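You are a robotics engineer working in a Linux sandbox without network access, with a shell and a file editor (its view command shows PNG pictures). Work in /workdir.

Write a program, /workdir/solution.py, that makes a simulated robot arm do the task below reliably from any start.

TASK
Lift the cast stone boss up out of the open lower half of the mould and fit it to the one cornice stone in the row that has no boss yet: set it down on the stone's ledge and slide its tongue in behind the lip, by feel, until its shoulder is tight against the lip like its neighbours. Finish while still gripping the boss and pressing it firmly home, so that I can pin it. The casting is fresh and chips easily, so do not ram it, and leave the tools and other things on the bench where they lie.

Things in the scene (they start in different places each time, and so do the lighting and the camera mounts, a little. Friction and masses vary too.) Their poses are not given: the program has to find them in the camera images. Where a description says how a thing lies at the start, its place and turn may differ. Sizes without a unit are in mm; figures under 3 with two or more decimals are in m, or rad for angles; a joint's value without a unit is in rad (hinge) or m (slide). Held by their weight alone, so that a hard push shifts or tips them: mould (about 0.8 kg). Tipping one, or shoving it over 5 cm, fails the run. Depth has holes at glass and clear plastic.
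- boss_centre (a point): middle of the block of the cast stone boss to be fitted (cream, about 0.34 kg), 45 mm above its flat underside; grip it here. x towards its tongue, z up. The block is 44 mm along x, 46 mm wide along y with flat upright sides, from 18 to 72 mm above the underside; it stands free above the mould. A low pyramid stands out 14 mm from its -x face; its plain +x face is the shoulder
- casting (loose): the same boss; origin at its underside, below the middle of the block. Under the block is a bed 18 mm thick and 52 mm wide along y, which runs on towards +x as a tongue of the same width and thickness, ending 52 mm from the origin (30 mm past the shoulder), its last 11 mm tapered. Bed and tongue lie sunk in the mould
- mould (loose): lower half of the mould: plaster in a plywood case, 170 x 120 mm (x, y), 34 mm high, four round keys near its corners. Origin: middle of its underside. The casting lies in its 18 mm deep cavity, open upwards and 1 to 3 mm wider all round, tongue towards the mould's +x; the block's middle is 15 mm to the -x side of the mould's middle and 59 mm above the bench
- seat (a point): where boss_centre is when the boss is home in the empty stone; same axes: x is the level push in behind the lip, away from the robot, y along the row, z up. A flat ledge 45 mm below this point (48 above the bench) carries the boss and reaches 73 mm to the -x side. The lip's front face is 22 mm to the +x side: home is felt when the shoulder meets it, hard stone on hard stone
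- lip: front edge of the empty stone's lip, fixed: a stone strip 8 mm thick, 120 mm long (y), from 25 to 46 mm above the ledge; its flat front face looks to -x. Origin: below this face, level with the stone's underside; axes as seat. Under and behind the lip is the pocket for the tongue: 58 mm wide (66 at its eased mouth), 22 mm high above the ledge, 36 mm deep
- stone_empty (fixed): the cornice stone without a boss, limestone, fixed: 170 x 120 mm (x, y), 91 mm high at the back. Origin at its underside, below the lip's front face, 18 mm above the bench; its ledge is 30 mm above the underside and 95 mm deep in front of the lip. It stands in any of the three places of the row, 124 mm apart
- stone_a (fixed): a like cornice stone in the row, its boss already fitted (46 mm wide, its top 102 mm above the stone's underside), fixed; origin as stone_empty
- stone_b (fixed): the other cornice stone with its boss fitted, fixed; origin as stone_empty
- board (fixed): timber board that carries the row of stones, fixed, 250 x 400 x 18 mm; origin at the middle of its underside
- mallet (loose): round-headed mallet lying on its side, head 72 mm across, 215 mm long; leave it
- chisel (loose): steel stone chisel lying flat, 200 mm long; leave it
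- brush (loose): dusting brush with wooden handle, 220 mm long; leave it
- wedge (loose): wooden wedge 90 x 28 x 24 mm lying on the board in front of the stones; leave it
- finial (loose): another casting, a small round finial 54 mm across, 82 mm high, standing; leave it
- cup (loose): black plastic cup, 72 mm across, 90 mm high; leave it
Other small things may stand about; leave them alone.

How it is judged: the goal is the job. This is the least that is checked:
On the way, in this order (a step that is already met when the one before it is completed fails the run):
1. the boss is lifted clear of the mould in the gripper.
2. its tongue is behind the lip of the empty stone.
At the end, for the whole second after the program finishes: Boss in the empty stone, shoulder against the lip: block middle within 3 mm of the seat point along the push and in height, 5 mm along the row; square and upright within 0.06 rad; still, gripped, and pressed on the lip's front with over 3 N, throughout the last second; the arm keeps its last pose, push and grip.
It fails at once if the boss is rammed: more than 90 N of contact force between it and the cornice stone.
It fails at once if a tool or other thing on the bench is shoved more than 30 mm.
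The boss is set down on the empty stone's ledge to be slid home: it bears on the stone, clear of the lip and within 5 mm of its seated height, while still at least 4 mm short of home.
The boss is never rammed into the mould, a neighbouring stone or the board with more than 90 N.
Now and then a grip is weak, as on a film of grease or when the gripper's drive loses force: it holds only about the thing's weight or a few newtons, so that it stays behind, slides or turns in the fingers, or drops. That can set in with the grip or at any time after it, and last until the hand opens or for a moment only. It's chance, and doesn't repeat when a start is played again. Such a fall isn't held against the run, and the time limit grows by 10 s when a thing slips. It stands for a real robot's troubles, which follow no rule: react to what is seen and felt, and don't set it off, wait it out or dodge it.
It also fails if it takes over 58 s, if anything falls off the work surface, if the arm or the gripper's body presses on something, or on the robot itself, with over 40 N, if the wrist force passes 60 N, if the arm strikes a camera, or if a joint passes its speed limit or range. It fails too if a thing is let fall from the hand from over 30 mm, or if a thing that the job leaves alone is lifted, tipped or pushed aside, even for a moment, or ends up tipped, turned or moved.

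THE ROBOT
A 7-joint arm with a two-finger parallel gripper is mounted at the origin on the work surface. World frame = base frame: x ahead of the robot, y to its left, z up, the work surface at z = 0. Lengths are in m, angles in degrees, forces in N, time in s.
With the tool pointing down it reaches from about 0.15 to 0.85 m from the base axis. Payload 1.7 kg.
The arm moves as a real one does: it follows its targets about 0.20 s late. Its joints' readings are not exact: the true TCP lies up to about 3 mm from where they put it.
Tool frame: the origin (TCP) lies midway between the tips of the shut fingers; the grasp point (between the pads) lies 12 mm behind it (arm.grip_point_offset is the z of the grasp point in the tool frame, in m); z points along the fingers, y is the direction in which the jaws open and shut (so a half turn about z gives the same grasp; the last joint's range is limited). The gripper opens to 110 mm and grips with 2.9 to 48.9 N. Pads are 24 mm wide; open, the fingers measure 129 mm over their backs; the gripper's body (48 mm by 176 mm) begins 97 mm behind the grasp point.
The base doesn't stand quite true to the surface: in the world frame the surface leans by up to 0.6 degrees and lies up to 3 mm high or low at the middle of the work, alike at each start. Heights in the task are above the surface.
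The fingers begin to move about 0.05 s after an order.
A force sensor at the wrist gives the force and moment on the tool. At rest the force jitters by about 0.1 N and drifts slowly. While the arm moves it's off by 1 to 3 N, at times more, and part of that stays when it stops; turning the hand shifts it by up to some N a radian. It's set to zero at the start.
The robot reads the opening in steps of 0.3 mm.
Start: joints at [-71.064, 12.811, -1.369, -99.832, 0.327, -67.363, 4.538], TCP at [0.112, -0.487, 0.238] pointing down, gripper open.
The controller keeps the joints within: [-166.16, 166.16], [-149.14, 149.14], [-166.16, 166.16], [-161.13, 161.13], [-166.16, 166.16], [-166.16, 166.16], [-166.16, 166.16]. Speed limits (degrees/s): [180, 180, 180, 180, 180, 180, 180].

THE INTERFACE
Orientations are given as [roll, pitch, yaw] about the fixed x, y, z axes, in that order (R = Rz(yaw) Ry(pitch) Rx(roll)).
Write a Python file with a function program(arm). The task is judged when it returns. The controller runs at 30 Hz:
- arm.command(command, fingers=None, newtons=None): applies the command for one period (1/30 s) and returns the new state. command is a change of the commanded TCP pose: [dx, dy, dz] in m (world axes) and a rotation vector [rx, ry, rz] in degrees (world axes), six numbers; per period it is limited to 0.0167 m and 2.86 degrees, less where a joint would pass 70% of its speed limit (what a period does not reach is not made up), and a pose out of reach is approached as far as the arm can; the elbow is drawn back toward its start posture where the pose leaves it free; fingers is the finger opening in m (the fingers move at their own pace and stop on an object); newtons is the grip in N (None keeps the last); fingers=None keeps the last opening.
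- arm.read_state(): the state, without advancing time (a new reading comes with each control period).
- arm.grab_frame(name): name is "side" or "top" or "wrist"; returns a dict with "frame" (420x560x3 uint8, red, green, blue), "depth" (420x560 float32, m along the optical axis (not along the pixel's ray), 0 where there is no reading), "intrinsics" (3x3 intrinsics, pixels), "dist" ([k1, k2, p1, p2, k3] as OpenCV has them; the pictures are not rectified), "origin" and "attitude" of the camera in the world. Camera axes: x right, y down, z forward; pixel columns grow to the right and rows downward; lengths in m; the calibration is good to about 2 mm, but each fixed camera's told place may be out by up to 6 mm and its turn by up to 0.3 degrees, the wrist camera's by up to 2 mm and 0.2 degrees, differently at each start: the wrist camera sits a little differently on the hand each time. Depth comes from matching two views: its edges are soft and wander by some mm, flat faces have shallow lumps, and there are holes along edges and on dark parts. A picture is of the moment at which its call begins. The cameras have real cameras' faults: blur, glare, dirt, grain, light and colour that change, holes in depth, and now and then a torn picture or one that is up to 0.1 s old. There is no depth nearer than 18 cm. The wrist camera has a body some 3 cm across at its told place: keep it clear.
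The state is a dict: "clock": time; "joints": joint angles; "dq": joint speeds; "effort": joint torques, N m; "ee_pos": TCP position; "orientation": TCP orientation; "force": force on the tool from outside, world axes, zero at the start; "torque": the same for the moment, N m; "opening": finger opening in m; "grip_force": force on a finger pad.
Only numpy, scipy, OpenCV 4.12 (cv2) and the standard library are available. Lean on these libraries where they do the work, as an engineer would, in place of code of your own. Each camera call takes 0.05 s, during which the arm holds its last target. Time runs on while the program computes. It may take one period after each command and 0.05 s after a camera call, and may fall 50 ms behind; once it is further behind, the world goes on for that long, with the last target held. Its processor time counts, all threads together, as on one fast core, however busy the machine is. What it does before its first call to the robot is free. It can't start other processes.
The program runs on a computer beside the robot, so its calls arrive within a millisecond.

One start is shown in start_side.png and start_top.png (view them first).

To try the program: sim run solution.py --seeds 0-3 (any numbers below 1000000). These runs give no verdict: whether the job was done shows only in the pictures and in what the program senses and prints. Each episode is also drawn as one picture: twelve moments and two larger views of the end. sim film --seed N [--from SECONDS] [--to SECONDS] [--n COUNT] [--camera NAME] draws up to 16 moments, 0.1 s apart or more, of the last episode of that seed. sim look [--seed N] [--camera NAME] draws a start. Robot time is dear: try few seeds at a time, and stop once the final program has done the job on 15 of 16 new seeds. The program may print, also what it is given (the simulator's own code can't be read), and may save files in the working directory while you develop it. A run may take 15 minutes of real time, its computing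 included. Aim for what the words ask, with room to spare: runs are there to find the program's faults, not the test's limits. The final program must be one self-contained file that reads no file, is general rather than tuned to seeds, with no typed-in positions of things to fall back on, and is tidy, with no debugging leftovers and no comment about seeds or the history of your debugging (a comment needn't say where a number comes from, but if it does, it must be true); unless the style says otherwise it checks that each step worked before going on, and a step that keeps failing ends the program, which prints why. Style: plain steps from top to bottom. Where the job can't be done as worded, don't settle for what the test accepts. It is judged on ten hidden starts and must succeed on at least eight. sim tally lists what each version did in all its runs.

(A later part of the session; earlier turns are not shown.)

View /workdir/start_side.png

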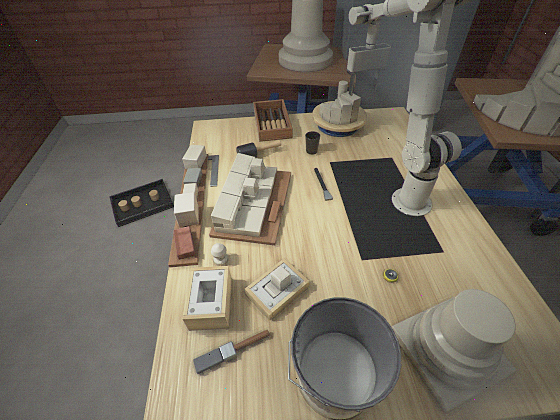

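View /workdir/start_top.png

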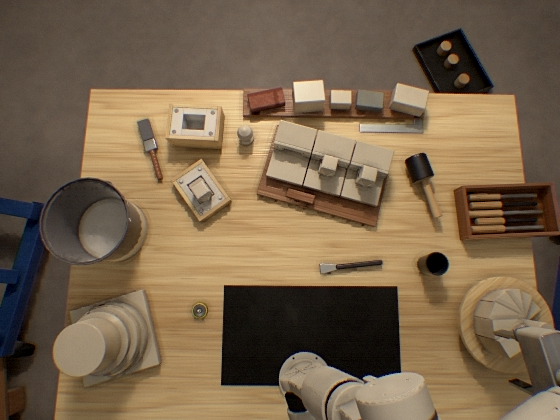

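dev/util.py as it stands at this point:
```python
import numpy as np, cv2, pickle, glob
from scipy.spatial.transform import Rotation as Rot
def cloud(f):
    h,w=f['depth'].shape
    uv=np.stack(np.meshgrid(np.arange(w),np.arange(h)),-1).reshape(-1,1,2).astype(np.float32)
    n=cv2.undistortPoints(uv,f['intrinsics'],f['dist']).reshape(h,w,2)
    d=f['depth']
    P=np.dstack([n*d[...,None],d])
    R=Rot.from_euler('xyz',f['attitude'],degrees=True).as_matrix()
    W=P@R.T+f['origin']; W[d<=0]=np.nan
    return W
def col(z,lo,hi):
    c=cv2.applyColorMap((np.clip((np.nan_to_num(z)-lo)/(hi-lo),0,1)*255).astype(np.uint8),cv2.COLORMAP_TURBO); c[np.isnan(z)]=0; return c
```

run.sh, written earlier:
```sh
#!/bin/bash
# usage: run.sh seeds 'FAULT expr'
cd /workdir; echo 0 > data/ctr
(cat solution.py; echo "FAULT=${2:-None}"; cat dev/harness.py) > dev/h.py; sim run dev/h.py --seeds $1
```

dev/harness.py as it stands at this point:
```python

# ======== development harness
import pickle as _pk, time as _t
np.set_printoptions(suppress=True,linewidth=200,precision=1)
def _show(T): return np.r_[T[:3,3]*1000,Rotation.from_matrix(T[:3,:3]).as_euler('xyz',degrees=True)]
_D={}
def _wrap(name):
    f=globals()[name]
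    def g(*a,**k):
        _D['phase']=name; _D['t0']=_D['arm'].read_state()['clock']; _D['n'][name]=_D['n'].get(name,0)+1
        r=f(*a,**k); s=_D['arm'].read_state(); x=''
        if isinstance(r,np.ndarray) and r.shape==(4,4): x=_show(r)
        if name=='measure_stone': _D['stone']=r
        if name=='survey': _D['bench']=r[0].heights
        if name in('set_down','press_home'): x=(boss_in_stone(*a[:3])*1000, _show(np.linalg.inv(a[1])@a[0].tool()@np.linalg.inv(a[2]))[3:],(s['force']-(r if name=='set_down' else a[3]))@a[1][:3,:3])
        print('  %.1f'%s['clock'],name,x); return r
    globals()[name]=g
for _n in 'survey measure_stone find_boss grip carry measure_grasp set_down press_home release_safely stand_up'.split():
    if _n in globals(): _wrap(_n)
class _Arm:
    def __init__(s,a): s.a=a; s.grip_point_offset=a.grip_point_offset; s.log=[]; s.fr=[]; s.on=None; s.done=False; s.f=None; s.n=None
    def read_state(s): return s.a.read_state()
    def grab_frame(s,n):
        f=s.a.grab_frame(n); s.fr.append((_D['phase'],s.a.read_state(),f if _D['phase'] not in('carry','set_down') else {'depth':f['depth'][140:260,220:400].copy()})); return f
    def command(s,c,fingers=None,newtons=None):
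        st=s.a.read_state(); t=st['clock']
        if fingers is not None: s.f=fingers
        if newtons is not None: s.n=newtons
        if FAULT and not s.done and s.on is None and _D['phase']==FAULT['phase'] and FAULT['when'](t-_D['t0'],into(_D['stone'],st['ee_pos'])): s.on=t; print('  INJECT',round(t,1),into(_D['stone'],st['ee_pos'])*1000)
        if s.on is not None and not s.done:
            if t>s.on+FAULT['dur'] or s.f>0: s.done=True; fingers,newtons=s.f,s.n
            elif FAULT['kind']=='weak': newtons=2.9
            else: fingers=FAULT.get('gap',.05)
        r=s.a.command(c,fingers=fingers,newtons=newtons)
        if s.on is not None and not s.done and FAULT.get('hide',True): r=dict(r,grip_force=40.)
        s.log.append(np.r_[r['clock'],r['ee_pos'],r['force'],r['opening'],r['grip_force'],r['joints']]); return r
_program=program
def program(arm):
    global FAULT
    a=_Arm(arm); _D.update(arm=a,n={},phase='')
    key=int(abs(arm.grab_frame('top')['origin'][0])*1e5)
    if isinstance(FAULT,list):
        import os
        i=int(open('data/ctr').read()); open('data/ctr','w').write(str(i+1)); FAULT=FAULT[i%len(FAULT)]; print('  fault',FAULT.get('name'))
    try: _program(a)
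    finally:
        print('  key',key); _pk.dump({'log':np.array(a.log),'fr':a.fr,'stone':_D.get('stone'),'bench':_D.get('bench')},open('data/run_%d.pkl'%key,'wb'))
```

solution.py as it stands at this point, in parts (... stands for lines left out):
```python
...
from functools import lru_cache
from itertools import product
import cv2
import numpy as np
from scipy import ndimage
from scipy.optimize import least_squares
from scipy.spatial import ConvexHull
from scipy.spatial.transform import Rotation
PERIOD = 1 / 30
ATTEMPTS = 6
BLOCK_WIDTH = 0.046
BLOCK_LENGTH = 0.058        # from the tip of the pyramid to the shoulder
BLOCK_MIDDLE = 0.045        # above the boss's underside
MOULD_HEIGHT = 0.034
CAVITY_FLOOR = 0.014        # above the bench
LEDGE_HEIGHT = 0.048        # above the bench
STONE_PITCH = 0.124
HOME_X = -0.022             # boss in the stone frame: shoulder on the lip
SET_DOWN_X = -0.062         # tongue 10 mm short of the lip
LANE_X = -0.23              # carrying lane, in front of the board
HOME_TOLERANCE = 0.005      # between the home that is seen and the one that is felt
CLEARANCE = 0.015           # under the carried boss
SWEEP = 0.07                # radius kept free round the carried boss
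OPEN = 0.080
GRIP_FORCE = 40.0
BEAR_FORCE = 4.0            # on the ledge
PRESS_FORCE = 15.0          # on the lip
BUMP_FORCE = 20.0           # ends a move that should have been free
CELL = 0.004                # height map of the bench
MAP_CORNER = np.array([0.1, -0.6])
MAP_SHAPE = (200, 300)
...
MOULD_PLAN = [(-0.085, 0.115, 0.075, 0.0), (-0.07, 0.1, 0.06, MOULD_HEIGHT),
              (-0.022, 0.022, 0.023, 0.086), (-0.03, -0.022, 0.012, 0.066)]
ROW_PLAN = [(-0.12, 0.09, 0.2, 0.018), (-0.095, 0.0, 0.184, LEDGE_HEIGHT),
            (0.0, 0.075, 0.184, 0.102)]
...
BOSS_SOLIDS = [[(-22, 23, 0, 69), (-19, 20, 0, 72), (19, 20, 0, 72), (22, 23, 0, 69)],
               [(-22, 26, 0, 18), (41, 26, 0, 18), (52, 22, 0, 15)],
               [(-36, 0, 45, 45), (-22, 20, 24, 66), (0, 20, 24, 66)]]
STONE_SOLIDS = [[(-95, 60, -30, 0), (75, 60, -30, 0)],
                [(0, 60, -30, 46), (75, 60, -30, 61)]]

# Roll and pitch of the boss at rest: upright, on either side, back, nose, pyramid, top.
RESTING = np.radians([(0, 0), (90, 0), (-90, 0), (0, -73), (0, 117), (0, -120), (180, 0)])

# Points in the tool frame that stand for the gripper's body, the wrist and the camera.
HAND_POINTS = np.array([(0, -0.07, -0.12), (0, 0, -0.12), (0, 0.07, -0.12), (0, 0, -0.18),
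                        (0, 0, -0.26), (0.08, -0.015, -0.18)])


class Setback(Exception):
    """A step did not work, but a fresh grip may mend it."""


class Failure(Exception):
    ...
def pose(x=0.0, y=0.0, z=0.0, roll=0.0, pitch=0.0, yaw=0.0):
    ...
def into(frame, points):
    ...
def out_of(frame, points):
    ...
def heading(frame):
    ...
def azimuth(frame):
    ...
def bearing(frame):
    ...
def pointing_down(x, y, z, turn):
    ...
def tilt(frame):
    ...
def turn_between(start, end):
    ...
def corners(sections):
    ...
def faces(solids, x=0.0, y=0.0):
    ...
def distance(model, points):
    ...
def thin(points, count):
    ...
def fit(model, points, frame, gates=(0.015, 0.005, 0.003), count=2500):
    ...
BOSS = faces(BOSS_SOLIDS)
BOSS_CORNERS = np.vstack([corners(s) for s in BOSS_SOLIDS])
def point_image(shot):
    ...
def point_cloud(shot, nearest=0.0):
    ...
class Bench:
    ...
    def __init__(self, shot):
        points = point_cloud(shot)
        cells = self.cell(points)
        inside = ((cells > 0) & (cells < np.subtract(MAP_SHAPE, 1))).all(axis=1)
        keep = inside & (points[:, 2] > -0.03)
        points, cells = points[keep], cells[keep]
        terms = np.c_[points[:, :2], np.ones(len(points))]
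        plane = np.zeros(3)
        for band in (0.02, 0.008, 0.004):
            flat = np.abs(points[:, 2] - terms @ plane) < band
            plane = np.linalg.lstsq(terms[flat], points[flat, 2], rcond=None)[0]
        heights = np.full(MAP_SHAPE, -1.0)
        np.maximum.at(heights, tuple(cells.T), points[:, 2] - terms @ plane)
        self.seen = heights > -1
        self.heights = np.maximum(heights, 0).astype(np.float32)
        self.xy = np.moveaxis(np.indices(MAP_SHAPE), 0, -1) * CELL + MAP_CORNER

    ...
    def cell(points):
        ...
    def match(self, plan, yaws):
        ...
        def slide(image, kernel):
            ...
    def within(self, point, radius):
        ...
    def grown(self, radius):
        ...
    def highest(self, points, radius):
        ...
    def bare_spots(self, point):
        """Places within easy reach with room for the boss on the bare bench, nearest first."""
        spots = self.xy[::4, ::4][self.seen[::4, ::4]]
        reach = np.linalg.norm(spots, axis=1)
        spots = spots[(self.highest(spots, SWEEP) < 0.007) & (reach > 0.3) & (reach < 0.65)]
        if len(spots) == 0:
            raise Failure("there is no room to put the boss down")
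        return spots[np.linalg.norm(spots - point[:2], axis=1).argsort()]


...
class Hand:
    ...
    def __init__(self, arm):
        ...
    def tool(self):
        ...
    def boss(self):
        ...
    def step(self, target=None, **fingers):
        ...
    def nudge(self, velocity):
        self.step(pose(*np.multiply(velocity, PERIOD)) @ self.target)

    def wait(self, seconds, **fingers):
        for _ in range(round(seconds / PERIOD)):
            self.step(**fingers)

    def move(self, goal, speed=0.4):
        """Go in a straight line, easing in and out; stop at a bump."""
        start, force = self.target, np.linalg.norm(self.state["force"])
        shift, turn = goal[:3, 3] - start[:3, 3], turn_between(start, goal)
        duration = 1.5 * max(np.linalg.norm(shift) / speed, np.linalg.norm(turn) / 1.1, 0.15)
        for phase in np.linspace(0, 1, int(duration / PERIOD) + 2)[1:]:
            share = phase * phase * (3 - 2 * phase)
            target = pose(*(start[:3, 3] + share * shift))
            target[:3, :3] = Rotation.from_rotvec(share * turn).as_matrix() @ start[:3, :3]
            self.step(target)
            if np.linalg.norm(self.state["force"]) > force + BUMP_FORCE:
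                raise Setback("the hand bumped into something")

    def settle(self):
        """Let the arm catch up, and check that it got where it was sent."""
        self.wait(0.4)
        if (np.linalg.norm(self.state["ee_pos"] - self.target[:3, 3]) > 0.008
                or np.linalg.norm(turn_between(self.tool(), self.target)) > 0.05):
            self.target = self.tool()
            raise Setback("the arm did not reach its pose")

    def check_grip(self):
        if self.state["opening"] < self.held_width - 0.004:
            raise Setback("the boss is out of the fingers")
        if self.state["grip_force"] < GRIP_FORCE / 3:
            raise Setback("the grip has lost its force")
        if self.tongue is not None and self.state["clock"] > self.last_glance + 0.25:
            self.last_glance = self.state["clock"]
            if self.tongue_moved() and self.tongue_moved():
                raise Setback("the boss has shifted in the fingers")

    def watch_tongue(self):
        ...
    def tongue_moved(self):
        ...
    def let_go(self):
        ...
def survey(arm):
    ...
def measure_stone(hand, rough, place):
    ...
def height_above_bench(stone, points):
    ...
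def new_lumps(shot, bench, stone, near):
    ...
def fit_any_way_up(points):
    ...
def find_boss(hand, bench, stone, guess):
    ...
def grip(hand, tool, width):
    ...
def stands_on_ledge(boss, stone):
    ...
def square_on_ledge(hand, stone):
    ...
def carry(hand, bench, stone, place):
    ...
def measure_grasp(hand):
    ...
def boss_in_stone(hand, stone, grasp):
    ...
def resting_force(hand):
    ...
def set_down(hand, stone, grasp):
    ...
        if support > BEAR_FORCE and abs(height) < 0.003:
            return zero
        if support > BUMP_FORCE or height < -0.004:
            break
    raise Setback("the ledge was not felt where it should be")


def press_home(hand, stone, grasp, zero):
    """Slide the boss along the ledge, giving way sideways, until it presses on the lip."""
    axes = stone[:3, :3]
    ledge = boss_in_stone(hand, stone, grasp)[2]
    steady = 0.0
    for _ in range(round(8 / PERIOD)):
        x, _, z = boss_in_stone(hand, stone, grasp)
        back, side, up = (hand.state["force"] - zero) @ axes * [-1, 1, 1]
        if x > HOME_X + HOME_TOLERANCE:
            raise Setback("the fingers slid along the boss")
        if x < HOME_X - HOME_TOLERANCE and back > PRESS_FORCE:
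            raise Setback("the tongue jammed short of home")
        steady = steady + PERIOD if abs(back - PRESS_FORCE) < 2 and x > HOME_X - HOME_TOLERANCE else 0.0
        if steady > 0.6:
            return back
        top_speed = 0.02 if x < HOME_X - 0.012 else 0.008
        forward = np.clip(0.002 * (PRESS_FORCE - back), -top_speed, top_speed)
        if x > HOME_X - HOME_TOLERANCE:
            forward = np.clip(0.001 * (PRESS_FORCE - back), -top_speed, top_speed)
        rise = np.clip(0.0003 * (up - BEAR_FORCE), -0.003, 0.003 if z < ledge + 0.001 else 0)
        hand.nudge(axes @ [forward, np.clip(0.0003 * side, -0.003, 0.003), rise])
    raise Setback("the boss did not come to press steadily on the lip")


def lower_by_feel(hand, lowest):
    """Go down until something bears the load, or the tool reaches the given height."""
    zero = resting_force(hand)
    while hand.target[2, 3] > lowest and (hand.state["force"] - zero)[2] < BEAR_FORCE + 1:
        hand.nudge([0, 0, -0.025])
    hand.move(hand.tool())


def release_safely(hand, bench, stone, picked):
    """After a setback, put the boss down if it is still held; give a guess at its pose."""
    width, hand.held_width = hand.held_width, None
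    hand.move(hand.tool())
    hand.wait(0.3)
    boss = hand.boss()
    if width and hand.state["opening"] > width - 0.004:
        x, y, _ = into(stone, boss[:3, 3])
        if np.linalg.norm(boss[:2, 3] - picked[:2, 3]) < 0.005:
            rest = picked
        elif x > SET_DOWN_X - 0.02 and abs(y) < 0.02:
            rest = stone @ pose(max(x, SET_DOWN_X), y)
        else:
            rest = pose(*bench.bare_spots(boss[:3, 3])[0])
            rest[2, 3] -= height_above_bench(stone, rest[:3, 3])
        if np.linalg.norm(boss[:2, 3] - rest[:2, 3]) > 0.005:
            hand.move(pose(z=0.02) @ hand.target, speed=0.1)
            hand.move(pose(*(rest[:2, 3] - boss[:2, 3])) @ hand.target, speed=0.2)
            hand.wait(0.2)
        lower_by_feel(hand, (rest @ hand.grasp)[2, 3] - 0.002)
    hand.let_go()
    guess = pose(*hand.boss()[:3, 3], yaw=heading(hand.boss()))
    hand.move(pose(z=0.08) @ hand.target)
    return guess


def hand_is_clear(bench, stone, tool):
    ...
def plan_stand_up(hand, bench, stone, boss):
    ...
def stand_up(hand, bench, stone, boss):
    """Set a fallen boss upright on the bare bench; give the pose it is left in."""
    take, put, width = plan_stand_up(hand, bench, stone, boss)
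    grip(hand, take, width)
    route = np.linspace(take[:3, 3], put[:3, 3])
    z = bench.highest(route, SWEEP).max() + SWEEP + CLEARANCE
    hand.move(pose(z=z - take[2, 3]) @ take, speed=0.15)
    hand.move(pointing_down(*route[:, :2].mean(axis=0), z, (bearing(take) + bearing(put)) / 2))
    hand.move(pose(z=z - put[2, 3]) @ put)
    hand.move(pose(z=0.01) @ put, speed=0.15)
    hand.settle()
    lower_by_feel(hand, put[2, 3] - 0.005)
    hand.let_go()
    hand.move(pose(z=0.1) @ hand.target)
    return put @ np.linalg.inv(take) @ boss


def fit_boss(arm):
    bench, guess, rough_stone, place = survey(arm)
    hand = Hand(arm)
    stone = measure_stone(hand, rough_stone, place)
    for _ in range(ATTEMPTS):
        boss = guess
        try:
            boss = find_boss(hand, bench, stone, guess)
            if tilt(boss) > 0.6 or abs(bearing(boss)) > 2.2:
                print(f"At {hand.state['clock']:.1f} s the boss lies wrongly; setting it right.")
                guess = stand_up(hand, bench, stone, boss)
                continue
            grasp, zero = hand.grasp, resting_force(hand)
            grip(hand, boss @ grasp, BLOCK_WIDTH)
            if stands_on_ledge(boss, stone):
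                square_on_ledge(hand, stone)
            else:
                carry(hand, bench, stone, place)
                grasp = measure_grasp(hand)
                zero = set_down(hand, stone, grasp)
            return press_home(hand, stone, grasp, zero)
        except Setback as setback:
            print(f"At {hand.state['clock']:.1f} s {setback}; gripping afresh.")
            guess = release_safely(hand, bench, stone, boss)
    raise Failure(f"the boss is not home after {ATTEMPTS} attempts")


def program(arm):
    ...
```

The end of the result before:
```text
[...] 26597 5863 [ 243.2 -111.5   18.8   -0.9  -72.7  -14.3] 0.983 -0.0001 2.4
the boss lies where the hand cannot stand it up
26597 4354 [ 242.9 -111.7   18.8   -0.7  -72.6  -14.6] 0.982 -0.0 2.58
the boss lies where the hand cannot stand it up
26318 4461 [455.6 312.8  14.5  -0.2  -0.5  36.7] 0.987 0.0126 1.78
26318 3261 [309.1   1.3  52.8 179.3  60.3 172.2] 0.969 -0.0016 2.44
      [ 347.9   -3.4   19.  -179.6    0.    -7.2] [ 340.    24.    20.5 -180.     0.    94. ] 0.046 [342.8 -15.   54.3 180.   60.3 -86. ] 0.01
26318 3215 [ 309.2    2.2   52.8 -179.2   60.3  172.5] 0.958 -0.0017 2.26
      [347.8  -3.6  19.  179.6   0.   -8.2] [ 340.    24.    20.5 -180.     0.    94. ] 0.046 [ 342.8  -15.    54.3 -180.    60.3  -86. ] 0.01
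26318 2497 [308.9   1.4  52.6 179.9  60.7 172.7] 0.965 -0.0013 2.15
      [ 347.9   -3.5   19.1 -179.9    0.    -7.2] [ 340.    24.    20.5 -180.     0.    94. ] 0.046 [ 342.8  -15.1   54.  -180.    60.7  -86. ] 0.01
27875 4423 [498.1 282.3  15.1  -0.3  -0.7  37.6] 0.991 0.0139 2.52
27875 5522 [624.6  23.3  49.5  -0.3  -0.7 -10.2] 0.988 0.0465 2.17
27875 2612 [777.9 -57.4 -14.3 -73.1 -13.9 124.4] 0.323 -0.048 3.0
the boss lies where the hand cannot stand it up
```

```bash
cd /workdir; cat > dev/v6.py <<'E'
from util import *
ims=[col(pickle.load(open(f'data/run_{k}.pkl','rb'))['bench'],0,.15)[::-1,::-1] for k in (26597,26318)]
cv2.imwrite('pics/m.png',cv2.resize(np.vstack(ims),None,fx=3,fy=3,interpolation=0))
E
python3 dev/v6.py
```

View /workdir/pics/m.png

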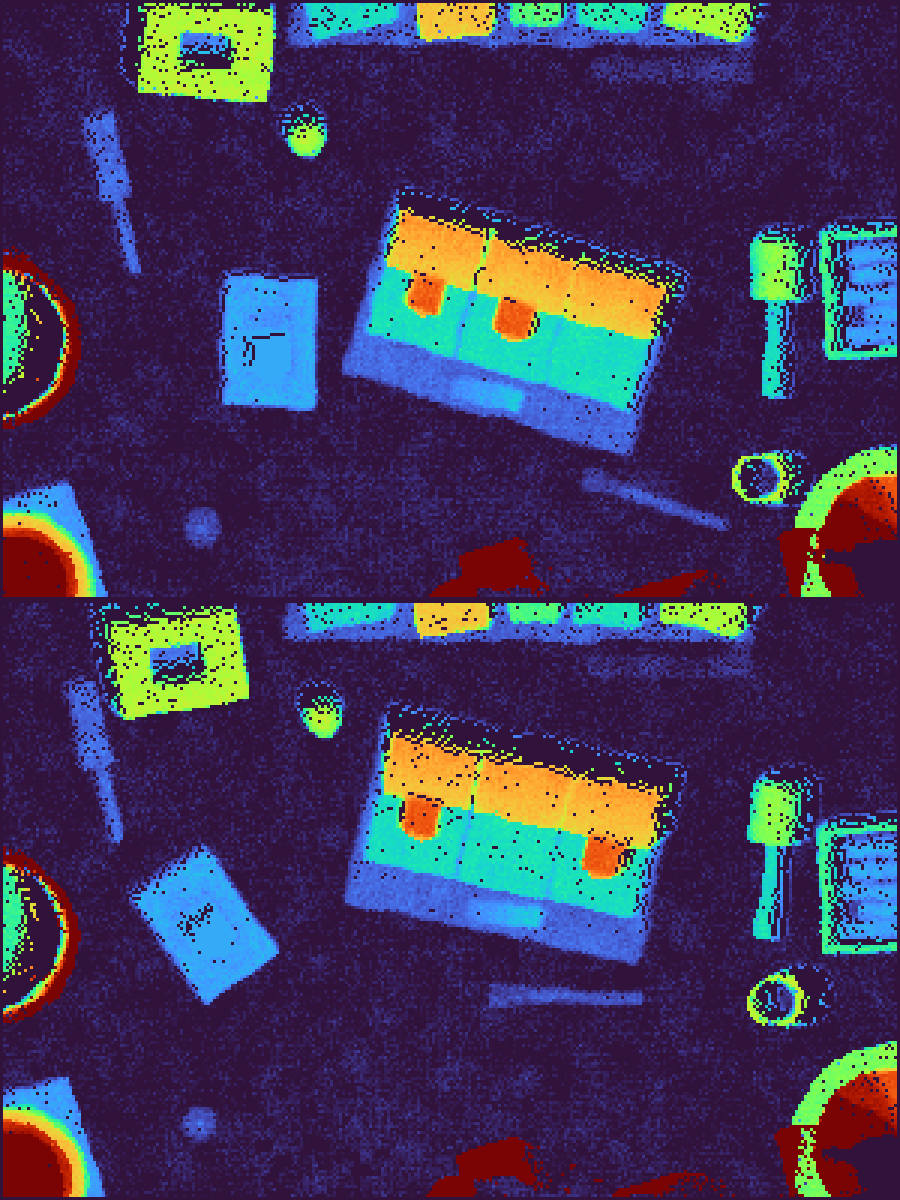

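```bash
cd /workdir; python3 - <<'E'
s=open('solution.py').read()
s=s.replace("keep = inside & (points[:, 2] > -0.03)","keep = inside & (points[:, 2] > -0.03) & (points[:, 2] < 0.35)    # not the floor or the arm")
s=s.replace("(reach > 0.3)","(reach > 0.33)")
open('solution.py','w').write(s)
E
dev/run.sh 10-12 "[
dict(name='drop leaving mould',phase='carry',kind='drop',dur=.3,when=lambda t,p:t>1.7),
dict(name='drop lane',phase='carry',kind='drop',dur=.3,when=lambda t,p:p[1]<.08),
dict(name='drop wedge',phase='carry',kind='drop',dur=.3,when=lambda t,p:p[1]<.02 and p[0]>-.16)]"
```

```text
seed 10: ran (33.78 s, 1.53 s of it while the program computed)
  peaks (forces smoothed over 0.04 s; joint_speed as a share of its limit): {'wrist_N': 15.43, 'joint_speed': 0.3}
  printed:
      fault drop lane
      0.7 survey 
      3.3 measure_stone [ 628.2 -284.4   46.9    0.1   -0.3  -12.6]
      5.5 find_boss [576.  174.6  12.8   0.2  -0.3 -15.6]
      7.9 grip 
    At 8.0 s the grip has lost its force; gripping afresh.
      9.9 release_safely [576.1 173.6  14.3   0.    0.  -15.6]
      10.6 find_boss [576.  175.   12.7   0.2  -0.2 -16.6]
      13.1 grip 
      INJECT 16.7 [-229.9   74.7   49.5]
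    At 16.8 s the boss has shifted in the fingers; gripping afresh.
      18.4 release_safely [ 414.3 -189.7   62.9    0.     0.   -12.7]
      20.0 find_boss [ 432.4 -194.4    8.1   -1.8   13.7   -1.1]
      22.6 grip 
      26.4 carry 
      26.4 measure_grasp [  1.7  -1.3  34.3 180.   -0.5   0. ]
      28.6 set_down (array([-61.8,  -0.3,  -0.1]), array([-0. , -0.1, -0. ]), array([-1.1,  0.9,  4.9]))
      32.5 press_home (array([-23. ,  -0.3,  -0.2]), array([ 0. ,  0.7, -0. ]), array([-14.3,   1.4,   6.8]))
    The boss is home, gripped and pressed on the lip with 14 N.
      key 25109
seed 11: ran (58.76 s, 2.33 s of it while the program computed)
  peaks (forces smoothed over 0.04 s; joint_speed as a share of its limit): {'wrist_N': 27.38, 'joint_speed': 0.52}
  printed:
      fault drop wedge
      0.7 survey 
      3.0 measure_stone [ 466.6 -214.1   46.8   -0.1   -0.2  -16.1]
      5.2 find_boss [434.2 236.6  12.8  -0.1  -0.2  -0.7]
      7.6 grip 
      INJECT 12.3 [-157.7   -0.4   49.3]
    At 12.5 s the boss has shifted in the fingers; gripping afresh.
      14.1 release_safely [ 350.7 -181.6   62.9    0.     0.   -16.1]
      15.6 find_boss [ 317.3 -173.3   19.    -0.3  -72.8  -16.9]
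    At 14.7 s the boss lies wrongly; setting it right.
      18.2 grip 
    At 24.6 s the hand bumped into something; gripping afresh.
      26.4 release_safely [ 356.4 -345.3  -11.9    0.     0.  -134. ]
      28.7 find_boss [ 326.  -377.3   18.4    0.6  -72.6 -133.4]
    At 27.9 s the boss lies wrongly; setting it right.
      32.1 grip 
      38.2 stand_up [ 356.  -344.    -1.1   -0.     0.  -134. ]
      40.0 find_boss [ 355.  -345.9   -2.5    0.2    0.  -134.3]
      43.3 grip 
      51.2 carry 
      51.2 measure_grasp [  1.    0.9  34.  180.   -1.    0. ]
      53.2 set_down (array([-61.8,  -0.3,   0.3]), array([ 0. , -0.1, -0. ]), array([-0.4,  0.2,  4. ]))
      57.5 press_home (array([-22.8,  -0.3,   0.1]), array([ 0.1,  0.8, -0.1]), array([-14.2,   0.4,   6. ]))
    The boss is home, gripped and pressed on the lip with 14 N.
      key 26597
seed 12: ran (32.46 s, 1.52 s of it while the program computed)
  peaks (forces smoothed over 0.04 s; joint_speed as a share of its limit): {'wrist_N': 33.97, 'joint_speed': 0.25}
  printed:
      fault drop leaving mould
      0.7 survey 
      3.7 measure_stone [609.6 -93.8  50.2   0.1  -0.3 -11.7]
      5.6 find_boss [455.8 312.6  14.6  -0.1  -0.3  36.1]
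      8.1 grip 
      INJECT 9.8 [-232.   342.8   48.8]
    At 10.1 s the grip has lost its force; gripping afresh.
      15.6 release_safely [420.3 152.8  35.    0.    0.    9.9]
      17.2 find_boss [424.8 161.6   0.4  -0.   -0.3  11.8]
      19.7 grip 
      24.8 carry 
      24.9 measure_grasp [  0.1  -0.2  34.  180.   -0.7   0. ]
      27.2 set_down (array([-61.5,  -0.3,  -0.6]), array([ 0. , -0.2, -0. ]), array([0.1, 0.2, 4.1]))
      31.2 press_home (array([-22.7,  -0.6,  -0.7]), array([ 0. ,  0.7, -0.2]), array([-13.8,   0.5,   7.2]))
    The boss is home, gripped and pressed on the lip with 14 N.
      key 26318
seed 10 drawn, picture: /workdir/pics/film_24_10.png
seed 11 drawn, picture: /workdir/pics/film_24_11.png
seed 12 drawn, picture: /workdir/pics/film_24_12.png
3 run
```

```bash
cd /workdir; sim film --seed 11 --from 17 --to 40 --n 16 --camera top; sim film --seed 12 --from 9.7 --to 15.7 --n 16 --camera wrist; cat > dev/v7.py <<'E'
from util import *
import sys
np.set_printoptions(suppress=True,linewidth=200,precision=1)
d=pickle.load(open(f'data/run_{sys.argv[1]}.pkl','rb'));L=d['log']
for r in L[(L[:,0]>float(sys.argv[2]))&(L[:,0]<float(sys.argv[3]))][::int(sys.argv[4])]: print('%.2f'%r[0],np.r_[r[1:4]*1000,r[4:7],r[7]*1000,r[8]],r[9:].round())
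E
python3 dev/v7.py 26597 22.5 25.5 4; echo; python3 dev/v7.py 26318 9.7 15.6 4; echo; python3 dev/v7.py 25109 7.2 10 3
```

```text
picture: /workdir/pics/part_1_11.png
picture: /workdir/pics/part_2_12.png
22.52 [ 357.1 -344.6  130.5   -0.2    0.2   -3.4   45.9   39.8] [ -26.   22.  -16. -106.    7.  -53.   88.]
22.66 [ 356.5 -344.5  118.    -0.7   -0.9   -4.1   45.9   39.8] [ -27.   23.  -15. -107.    7.  -51.   88.]
22.79 [ 356.  -344.7  101.2   -0.6   -0.5   -2.4   45.9   39.8] [ -28.   24.  -14. -108.    7.  -49.   88.]
22.93 [ 355.9 -344.5   82.4    0.1   -0.1   -2.5   45.9   39.8] [ -29.   26.  -13. -109.    8.  -47.   88.]
23.06 [ 355.8 -344.5   64.    -1.3    0.4   -3.2   45.9   39.8] [ -29.   27.  -12. -109.    8.  -44.   88.]
23.19 [ 355.8 -344.3   48.3   -0.7   -0.4   -3.7   45.9   39.8] [ -30.   28.  -12. -110.    8.  -42.   88.]
23.32 [ 355.8 -344.1   37.8   -0.1    0.4   -3.8   45.9   39.8] [ -31.   29.  -11. -111.    8.  -41.   88.]
23.46 [ 356.  -344.1   33.8    0.1    0.9   -3.4   45.9   39.8] [ -31.   29.  -10. -111.    8.  -40.   88.]
23.59 [ 356.2 -344.4   32.7   -0.1    0.4   -3.2   45.9   39.8] [ -31.   29.  -10. -111.    7.  -40.   88.]
23.73 [ 356.  -344.2   31.9   -0.3    0.6   -3.2   45.9   39.8] [ -32.   29.  -10. -111.    7.  -40.   89.]
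23.86 [ 355.9 -344.2   31.8   -0.8    0.5   -3.1   45.9   39.8] [ -32.   29.   -9. -111.    7.  -40.   89.]
23.99 [ 356.1 -344.4   31.5   -0.3    0.5   -3.5   45.9   39.8] [ -32.   29.   -9. -111.    7.  -40.   89.]
24.12 [ 356.4 -344.6   30.    -0.3    0.5   -2.8   45.9   39.8] [ -32.   29.   -8. -111.    6.  -40.   89.]
24.26 [ 356.3 -344.5   26.7   -1.    -0.    -3.7   45.9   39.8] [ -33.   30.   -8. -112.    6.  -39.   89.]
24.39 [ 356.1 -344.4   23.    -0.5    0.6   -3.6   45.9   39.8] [ -33.   30.   -8. -112.    6.  -39.   90.]
24.52 [ 356.3 -344.3   20.7   -2.2    5.4   20.4   45.9   39.8] [ -33.   30.   -7. -112.    6.  -39.   90.]
24.66 [ 356.4 -344.4   20.6   -4.2    7.7   26.7   45.9   39.7] [ -33.   30.   -7. -112.    6.  -39.   90.]
24.79 [ 356.3 -344.4   20.7   -3.3    5.5   16.1   45.9   39.8] [ -34.   30.   -7. -112.    5.  -39.   90.]
24.93 [ 356.4 -344.7   20.9   -2.3    2.9    7.5   45.9   39.8] [ -34.   30.   -7. -112.    5.  -39.   90.]
25.06 [ 356.4 -344.8   21.    -1.6    2.5    5.5   45.9   39.8] [ -34.   30.   -7. -112.    5.  -39.   90.]
25.19 [ 356.4 -344.8   21.    -1.3    2.     5.1   45.9   39.8] [ -34.   30.   -6. -112.    5.  -39.   91.]
25.32 [ 356.4 -344.7   21.    -1.1    1.6    4.2   45.9   39.8] [ -34.   30.   -6. -112.    5.  -39.   91.]
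25.46 [ 356.3 -344.8   21.1   -1.     1.2    2.4   45.9   39.8] [ -34.   30.   -6. -112.    4.  -39.   91.]

9.73 [452.1 291.6  98.4   1.   -0.2  -3.1  45.9  40. ] [  35.   25.    3. -105.   -2.  -50.   11.]
9.92 [449.4 272.7  99.2  -3.5  -4.5   7.2  49.4  40. ] [  36.   24.    0. -106.   -0.  -49.   17.]
10.05 [447.1 258.4  99.7   1.9  -0.7   1.1  49.9  40. ] [  36.   23.   -1. -107.    0.  -49.   21.]
10.18 [443.9 241.5  99.6   0.4  -0.1   1.3  46.9  31.5] [  36.   22.   -3. -109.    1.  -48.   26.]
10.32 [442.4 231.8 100.    0.7  -2.4   0.9  44.2  35.6] [  36.   22.   -4. -109.    2.  -48.   28.]
10.45 [443.5 239.4 100.7  -0.7  -3.5   3.8  44.2  36.8] [  36.   22.   -3. -109.    1.  -48.   26.]
10.58 [445.3 248.2 101.3  -0.3  -2.8   5.9  44.2  37.2] [  36.   22.   -2. -108.    1.  -49.   24.]
10.72 [445.6 249.4 101.3  -1.2  -3.8   7.1  44.2  37.3] [  36.   22.   -2. -108.    1.  -49.   24.]
10.85 [445.5 250.  101.4  -0.3  -2.3   0.8  44.2  35.4] [  36.   22.   -2. -108.    1.  -49.   24.]
10.98 [444.4 250.7 105.7   0.7  -0.   -2.9  42.9  34.7] [  36.   22.   -2. -108.    1.  -50.   24.]
11.12 [445.3 251.3 114.9   0.8  -0.2  -2.8  42.9  34.8] [  36.   21.   -2. -107.    1.  -51.   24.]
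11.25 [445.4 249.  119.5   0.1   1.   -3.2  42.9  34.8] [  36.   21.   -2. -107.    1.  -51.   23.]
11.38 [441.5 235.  120.2  -1.1   1.8  -4.   42.9  34.8] [  35.   20.   -2. -109.    1.  -51.   22.]
11.52 [436.  213.2 120.3   0.7  -0.7  -2.4  42.9  34.8] [  34.   19.   -3. -111.    1.  -50.   20.]
11.65 [429.9 189.4 120.6   0.5  -1.   -2.6  42.9  34.8] [  32.   17.   -4. -113.    1.  -49.   18.]
11.78 [424.5 168.9 120.7  -0.3  -0.2  -4.2  42.9  34.8] [  31.   16.   -4. -114.    1.  -49.   16.]
11.92 [421.3 157.4 120.6   0.4  -0.1  -3.5  42.9  34.8] [  30.   15.   -5. -115.    2.  -49.   15.]
12.05 [420.5 154.5 120.5   0.   -0.5  -3.5  42.9  34.8] [  30.   15.   -5. -116.    2.  -49.   14.]
12.18 [420.1 153.6 120.3   0.2  -0.3  -3.6  42.9  34.8] [  30.   15.   -5. -116.    2.  -48.   14.]
12.32 [420.1 153.1 120.    0.1  -0.2  -3.3  42.9  34.8] [  30.   15.   -5. -116.    2.  -48.   14.]
12.45 [420.3 152.6 118.1   0.1  -0.1  -3.4  42.9  34.8] [  30.   15.   -5. -116.    2.  -48.   14.]
12.58 [420.  152.7 114.6  -0.3   1.   -3.1  42.9  34.8] [  30.   16.   -5. -116.    2.  -48.   14.]
12.72 [419.9 152.8 111.1  -0.5   0.5  -4.   42.9  34.8] [  29.   16.   -5. -116.    2.  -47.   14.]
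12.85 [419.8 152.9 107.6  -0.4  -0.4  -2.8  42.9  34.8] [  29.   16.   -5. -117.    2.  -47.   14.]
12.98 [419.8 152.9 104.3   0.7   0.4  -3.5  42.9  34.8] [  29.   17.   -5. -117.    2.  -46.   14.]
13.12 [419.8 152.9 100.9  -0.2   0.4  -3.2  42.9  34.8] [  29.   17.   -4. -117.    2.  -46.   14.]
13.25 [419.8 153.   97.6   0.5  -0.7  -3.1  42.9  34.8] [  29.   17.   -4. -117.    2.  -45.   14.]
13.38 [419.8 153.   94.3   0.4  -0.   -3.6  42.9  34.8] [  29.   17.   -4. -117.    2.  -45.   14.]
13.52 [419.8 153.   90.9  -0.1  -0.7  -3.4  42.9  34.8] [  29.   18.   -4. -117.    2.  -44.   14.]
13.65 [419.8 153.   87.6  -0.5  -0.4  -3.4  42.9  34.8] [  29.   18.   -4. -118.    2.  -44.   14.]
13.78 [419.8 153.   84.3   0.   -0.4  -3.4  42.9  34.8] [  29.   18.   -4. -118.    2.  -43.   14.]
13.92 [419.8 153.   81.    0.1  -0.1  -2.5  42.9  34.8] [  29.   19.   -4. -118.    2.  -43.   14.]
14.05 [419.8 153.   77.6   0.6  -0.2  -2.7  42.9  34.8] [  29.   19.   -4. -118.    2.  -42.   14.]
14.18 [419.8 153.   74.3   0.2  -0.3  -3.3  42.9  34.8] [  29.   19.   -4. -118.    2.  -42.   14.]
14.32 [419.8 153.   70.9  -0.7  -0.3  -2.9  42.9  34.8] [  29.   20.   -4. -118.    2.  -41.   14.]
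14.45 [419.9 153.1  68.1  -4.3   1.3  19.7  42.9  40.3] [  29.   20.   -4. -119.    2.  -41.   14.]
14.58 [420.  153.3  67.8 -10.    0.2  33.2  43.2  43.7] [  29.   20.   -4. -119.    2.  -41.   14.]
14.72 [420.  153.3  68.   -6.9  -1.4  19.3  43.2  40.7] [  29.   20.   -4. -119.    2.  -41.   14.]
14.85 [420.7 153.6  67.9  -0.1   0.1   0.4  55.5   0. ] [  29.   20.   -4. -119.    2.  -41.   14.]
14.98 [420.1 153.1  67.9  -0.2  -0.4   0.   75.6   0. ] [  29.   20.   -4. -119.    2.  -41.   14.]
15.12 [420.1 152.9  68.2  -0.   -0.3   0.   79.8   0. ] [  29.   20.   -4. -119.    2.  -41.   14.]
15.25 [419.9 152.7  68.4  -0.3  -0.5  -0.4  80.1   0. ] [  29.   20.   -4. -119.    2.  -41.   14.]
15.38 [419.7 152.5  68.8   0.5  -0.   -0.9  80.1   0. ] [  29.   20.   -4. -119.    2.  -41.   14.]
15.52 [417.1 151.6  82.2  -0.7  -0.8  -1.1  80.1   0. ] [  29.   18.   -4. -118.    2.  -43.   14.]

7.23 [575.4 174.   47.    0.2  -1.   -0.1  80.1   0. ] [ 16.  34.   7. -98.  -5. -48.  41.]
7.33 [575.  173.9  46.7   0.1  -0.7   0.2  76.6   0. ] [ 16.  34.   7. -98.  -5. -48.  41.]
7.43 [575.3 174.   46.8  -0.1  -0.9   0.1  62.5   0. ] [ 16.  34.   6. -98.  -5. -48.  41.]
7.53 [575.5 174.   46.8  -1.9  -2.4   1.   46.7   0.7] [ 16.  34.   6. -98.  -5. -48.  40.]
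7.63 [575.6 174.   46.8  -0.7  -1.1   0.6  45.9  40. ] [ 17.  34.   6. -98.  -5. -48.  40.]
7.73 [575.6 174.   46.8  -0.8  -1.1   0.7  45.9  40. ] [ 17.  34.   6. -98.  -5. -48.  40.]
7.83 [575.7 174.   46.8  -1.   -1.5   0.5  45.9  10.7] [ 17.  34.   6. -98.  -4. -48.  40.]
7.93 [575.7 174.   46.8  -1.1  -1.6   0.6  45.9  10.5] [ 17.  34.   6. -98.  -4. -48.  40.]
8.08 [575.7 174.   46.8  -0.8  -1.9  -0.   45.9  10.5] [ 17.  34.   5. -98.  -4. -48.  40.]
8.18 [575.8 174.   46.8  -0.7  -1.4  -0.6  45.9  10.5] [ 17.  34.   5. -97.  -4. -48.  40.]
8.28 [575.7 173.9  47.   -0.4  -1.3  -0.7  45.9  10.5] [ 17.  34.   5. -97.  -4. -48.  40.]
8.38 [575.7 173.9  47.1   0.   -0.9  -0.8  45.9  10.5] [ 17.  34.   5. -97.  -4. -48.  40.]
8.48 [575.7 173.9  47.3   0.1  -1.   -0.6  45.9  10.5] [ 17.  34.   5. -97.  -4. -48.  40.]
8.58 [575.7 173.9  47.4  -0.2  -0.8  -0.7  45.9  10.5] [ 18.  34.   5. -97.  -4. -48.  39.]
8.68 [575.7 173.9  47.4  -0.5  -0.7  -0.4  45.9  10.5] [ 18.  34.   5. -97.  -4. -48.  39.]
8.78 [575.7 173.9  47.4  -0.5  -0.7   0.2  45.9  10.5] [ 18.  34.   4. -97.  -3. -48.  39.]
8.88 [576.1 173.8  47.1  -0.7  -0.7   1.3  45.9  10.5] [ 18.  34.   4. -97.  -3. -48.  39.]
8.98 [576.2 173.8  46.2   0.3  -0.5   1.1  45.9  10.5] [ 18.  34.   4. -97.  -3. -48.  39.]
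9.08 [576.1 173.7  46.2   0.7  -0.9  -0.4  45.9  10.5] [ 18.  34.   4. -97.  -3. -48.  39.]
9.18 [575.9 173.7  46.4   0.3  -1.3   0.1  53.5   0. ] [ 18.  34.   4. -97.  -3. -48.  39.]
9.28 [575.7 173.6  46.7   0.1  -0.7  -0.4  68.5   0. ] [ 18.  34.   4. -97.  -3. -48.  39.]
9.38 [575.7 173.6  47.2   0.2  -1.2  -0.4  78.6   0. ] [ 18.  34.   4. -97.  -3. -48.  39.]
9.48 [575.8 173.6  47.5   0.2  -1.   -0.7  79.8   0. ] [ 18.  34.   4. -97.  -3. -48.  39.]
9.58 [575.8 173.6  47.8   0.   -0.5  -0.6  80.1   0. ] [ 18.  34.   4. -97.  -3. -48.  39.]
9.68 [575.8 173.6  47.9   0.3  -0.5  -0.5  80.1   0. ] [ 18.  34.   4. -97.  -3. -48.  39.]
9.78 [575.3 173.5  49.2  -0.2  -1.3  -1.2  80.1   0. ] [ 18.  34.   3. -97.  -3. -49.  39.]
9.88 [574.1 173.1  61.9  -1.4  -1.   -2.2  80.1   0. ] [ 18.  33.   3. -97.  -3. -50.  39.]
9.98 [575.5 173.4  89.1  -0.8  -0.4  -1.   80.1   0. ] [ 18.  31.   3. -95.  -2. -53.  38.]
```

View /workdir/pics/part_1_11.png

View /workdir/pics/part_2_12.png

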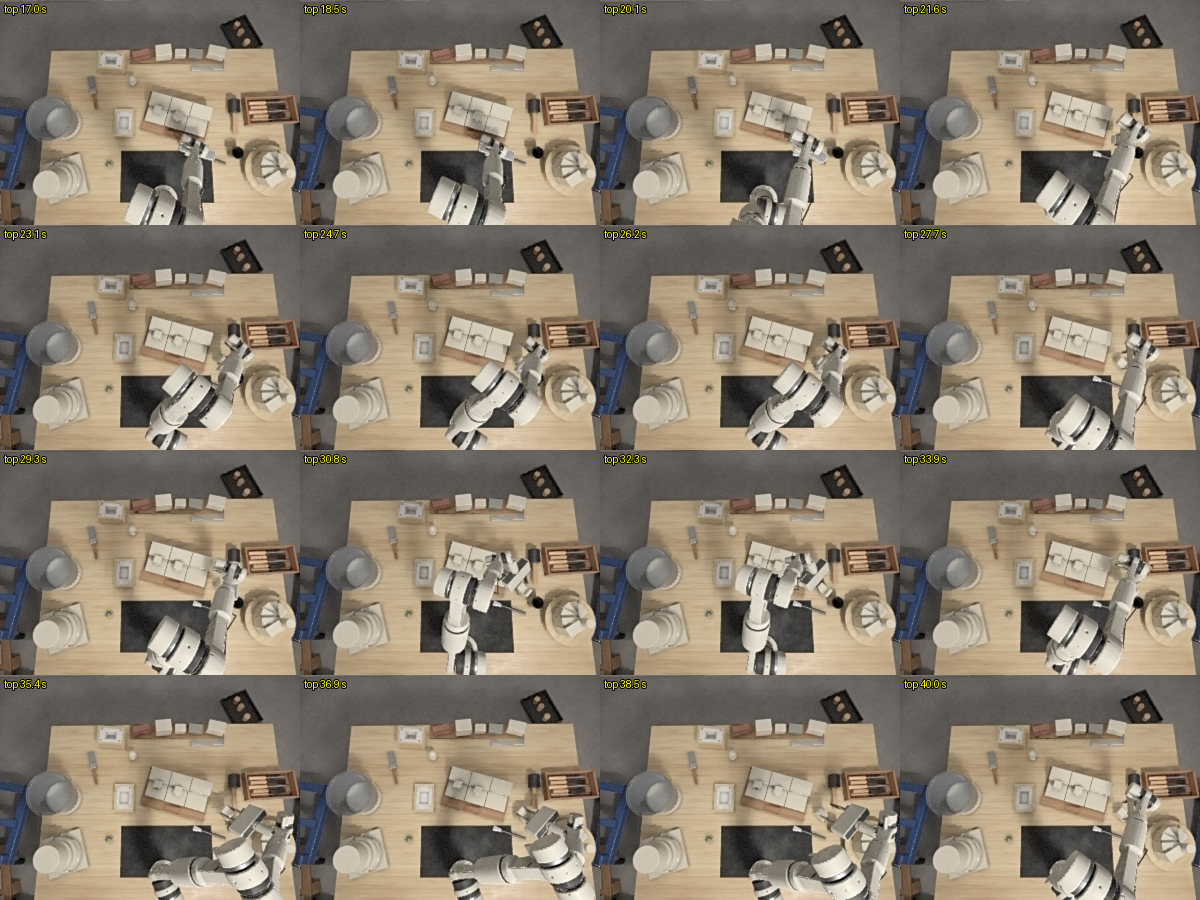

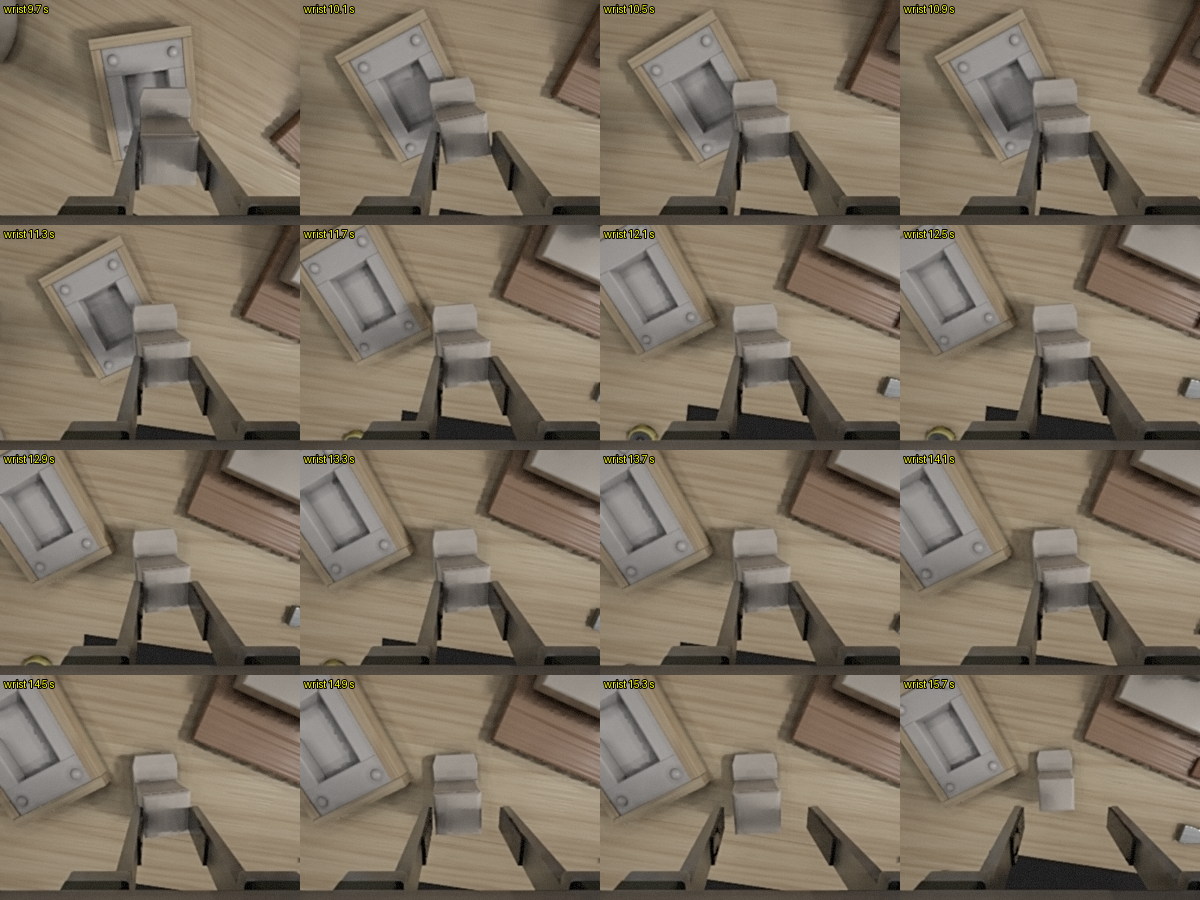

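```bash
cd /workdir; cat > dev/edit2.py <<'E'
s=open('solution.py').read()
def rep(a,b):
    global s
    assert s.count(a)==1,a
    s=s.replace(a,b)
def between(a,b,new):
    global s
    i=s.index(a); j=s.index(b,i); s=s[:i]+new+s[j:]
rep('''(0, 0, -0.18),
                        (0, 0, -0.26), (0.08, -0.015, -0.18)])''','''(0, 0, -0.18),
                        (-0.04, 0, -0.26), (0.04, 0, -0.26), (-0.04, 0, -0.35), (0.04, 0, -0.35),
                        (0.08, -0.015, -0.18)])''')
rep('reach > 0.33','reach > 0.27')
rep('GRIP_FORCE / 3','GRIP_FORCE / 2')
rep('speed=0.4):','speed=0.4, bump=BUMP_FORCE):')
rep('force + BUMP_FORCE','force + bump')
rep('''    def settle(self):''','''    def relax(self):
        """Take the target back to where the tool is, so that it stops pushing."""
        self.move(self.tool(), bump=np.inf)

    def settle(self):''')
rep('''0, -0.025])
    hand.move(hand.tool())''','''0, -0.012])
    hand.relax()''')
rep('''    hand.move(hand.tool())
    hand.wait(0.3)''','''    hand.relax()
    hand.wait(0.3)''')
between('        if np.linalg.norm(boss[:2, 3] - rest[:2, 3]) > 0.005:','    hand.let_go()','''        shift = rest[:3, 3] - boss[:3, 3]
        if np.linalg.norm(shift[:2]) > 0.012:
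            hand.move(pose(z=0.02) @ hand.target, speed=0.1)
            hand.move(pose(*shift[:2]) @ hand.target, speed=0.2)
        # A boss that has slid in the fingers hangs up to 45 mm low, so that part is felt.
        floor = (rest @ hand.grasp)[2, 3]
        hand.move(pose(z=min(floor + 0.045 - hand.target[2, 3], 0)) @ hand.target, speed=0.1)
        hand.wait(0.2)
        lower_by_feel(hand, floor - 0.002)
''')
rep("hand.move(pose(z=0.01) @ put","hand.move(pose(z=0.006) @ put")
between('        top_speed = 0.02','        rise =','''        # The arm gives about 0.5 mm per N along the push, so the last part is a slow squeeze.
        forward = 0.02 if x < HOME_X - 0.012 and back < PRESS_FORCE / 2 else 0.008
        if x > HOME_X - HOME_TOLERANCE:
            forward = np.clip(0.001 * (PRESS_FORCE - back), -forward, forward)
''')
rep('''def press_home(''','''def check_level(hand, stone):
    boss = hand.tool() @ np.linalg.inv(measure_grasp(hand))
    if np.linalg.norm(turn_between(stone, boss)) > 0.035:
        raise Setback("the boss does not stand square on the ledge")


def press_home(''')
rep('''                zero = set_down(hand, stone, grasp)
''','''                zero = set_down(hand, stone, grasp)
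                check_level(hand, stone)
''')
open('solution.py','w').write(s)
h=open('dev/harness.py').read()
h=h.replace("""        import os
        i=int(open('data/ctr').read()); open('data/ctr','w').write(str(i+1));""","""        i=key;""")
open('dev/harness.py','w').write(h)
E
python3 dev/edit2.py
dev/run.sh 14-17 "dict(name='drop off mould edge',phase='carry',kind='drop',dur=.6,gap=.06,when=lambda t,p:t>1.85)"
```

```text
seed 14: stopped at 58.00 s: out of time (58.0 s, 2.41 s of it while the program computed)
  peaks (forces smoothed over 0.04 s; joint_speed as a share of its limit): {'wrist_N': 11.53, 'joint_speed': 0.7}
  printed:
      0.7 survey 
      3.6 measure_stone [ 648.3 -147.7   49.4    0.    -0.3    7.8]
      5.4 find_boss [438.6 142.4  14.1  -0.1  -0.3  31.4]
      7.8 grip 
      INJECT 9.7 [-224.8  255.6   49.4]
    At 9.9 s the boss has shifted in the fingers; gripping afresh.
      17.4 release_safely [339.3  24.6   0.9   0.    0.    8.3]
      20.8 find_boss [ 222.   -24.2   51.8 -179.4   60.7 -146.8]
    At 20.7 s the boss lies wrongly; setting it right.
      24.8 grip 
      31.8 stand_up [ 277.1   31.2   52.7 -180.    60.7   88.3]
      35.7 find_boss [277.7  30.3  51.7 178.7  61.1  87.3]
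    At 35.6 s the boss lies wrongly; setting it right.
    At 38.7 s the arm did not reach its pose; gripping afresh.
      40.1 release_safely [275.3  29.3  18.2   0.    0.   82.1]
      43.0 find_boss [277.7  31.   51.6 179.5  61.   88.1]
    At 42.0 s the boss lies wrongly; setting it right.
      46.7 grip 
      55.6 stand_up [276.   -8.   -0.2   0.    0.   88.3]
      key 28406
seed 15: ran (27.17 s, 0.74 s of it while the program computed)
  peaks (forces smoothed over 0.04 s; joint_speed as a share of its limit): {'wrist_N': 18.83, 'joint_speed': 0.24}
  printed:
      0.8 survey 
      4.1 measure_stone [615.7  -6.9  50.8   0.1  -0.2 -15.5]
      5.8 find_boss [468.5 246.7  15.2  -0.1  -0.2  33.7]
      8.2 grip 
      INJECT 10.1 [-216.1  178.4   49. ]
    At 10.3 s the boss has shifted in the fingers; gripping afresh.
      11.9 release_safely [448.8 210.6  67.5   0.    0.    7.8]
      12.6 find_boss [450.9 208.1  35.8  -6.8   2.8  13.5]
      15.2 grip 
      19.4 carry 
      19.4 measure_grasp [ -0.1  -1.5  34.1 180.   -0.8   0. ]
      21.7 set_down (array([-61.6,  -0.2,  -0.7]), array([ 0. , -0.1,  0. ]), array([-0.5, -0.5,  4.2]))
      21.7 measure_grasp [  0.   -1.6  34.1 180.   -0.7   0. ]
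      25.9 press_home (array([-22.1,  -0.6,  -0.9]), array([-0.1,  0.7, -0.1]), array([-14. ,  -0.4,   7. ]))
    The boss is home, gripped and pressed on the lip with 14 N.
      key 28437
seed 16: ran (34.42 s, 1.43 s of it while the program computed)
  peaks (forces smoothed over 0.04 s; joint_speed as a share of its limit): {'wrist_N': 15.47, 'joint_speed': 0.28}
  printed:
      0.7 survey 
      3.6 measure_stone [ 662.1 -182.    49.9   -0.    -0.2   -6.9]
      6.0 find_boss [399.7 270.9  14.5  -0.   -0.2 -16.6]
      8.4 grip 
      INJECT 10.3 [-270.1  331.1   49.2]
    At 10.5 s the boss has shifted in the fingers; gripping afresh.
      17.8 release_safely [451.2 104.9   1.8   0.    0.   -9.3]
      19.2 find_boss [425.1 158.7   0.5  -0.   -0.2 -11. ]
      21.7 grip 
      26.8 carry 
      26.9 measure_grasp [ -0.1  -0.1  34.  180.   -0.5   0. ]
      29.0 set_down (array([-61.8,  -0.3,  -0.2]), array([-0. , -0.1, -0. ]), array([-0.8,  0.1,  4.4]))
      29.1 measure_grasp [ -0.2  -0.1  33.8 180.   -0.7   0. ]
      33.1 press_home (array([-22.2,  -0.5,  -0.3]), array([ 0. ,  0.7, -0.1]), array([-14.2,   0.6,   7.5]))
    The boss is home, gripped and pressed on the lip with 14 N.
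      key 24182
seed 17: ran (32.04 s, 1.51 s of it while the program computed)
  peaks (forces smoothed over 0.04 s; joint_speed as a share of its limit): {'wrist_N': 14.8, 'joint_speed': 0.3}
  printed:
      0.8 survey 
      3.4 measure_stone [ 610.8 -256.7   50.5   -0.    -0.2   -6.5]
      6.2 find_boss [398.7 356.2  14.8  -0.   -0.2  -2.9]
      8.7 grip 
      INJECT 10.6 [-259.9  502.7   48.9]
    At 10.8 s the boss has shifted in the fingers; gripping afresh.
      14.2 release_safely [415.8 226.9  37.9   0.    0.   -5. ]
      15.6 find_boss [407.1 227.5   1.   -0.   -0.2   2.3]
      18.2 grip 
      24.2 carry 
      24.2 measure_grasp [  0.5  -0.1  34.2 180.   -0.5   0. ]
      26.6 set_down (array([-61.5,  -0.4,  -0.8]), array([-0. , -0.1,  0. ]), array([-1. ,  0.8,  5.2]))
      26.6 measure_grasp [  0.5   0.2  34.2 180.   -0.7   0. ]
      30.7 press_home (array([-22. ,  -0.2,  -0.9]), array([ 0.1,  0.7, -0. ]), array([-14.4,   1.2,   7.1]))
    The boss is home, gripped and pressed on the lip with 14 N.
      key 25893
seed 14 drawn, picture: /workdir/pics/film_28_14.png
seed 15 drawn, picture: /workdir/pics/film_28_15.png
seed 16 drawn, picture: /workdir/pics/film_28_16.png
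seed 17 drawn, picture: /workdir/pics/film_28_17.png
4 run
```

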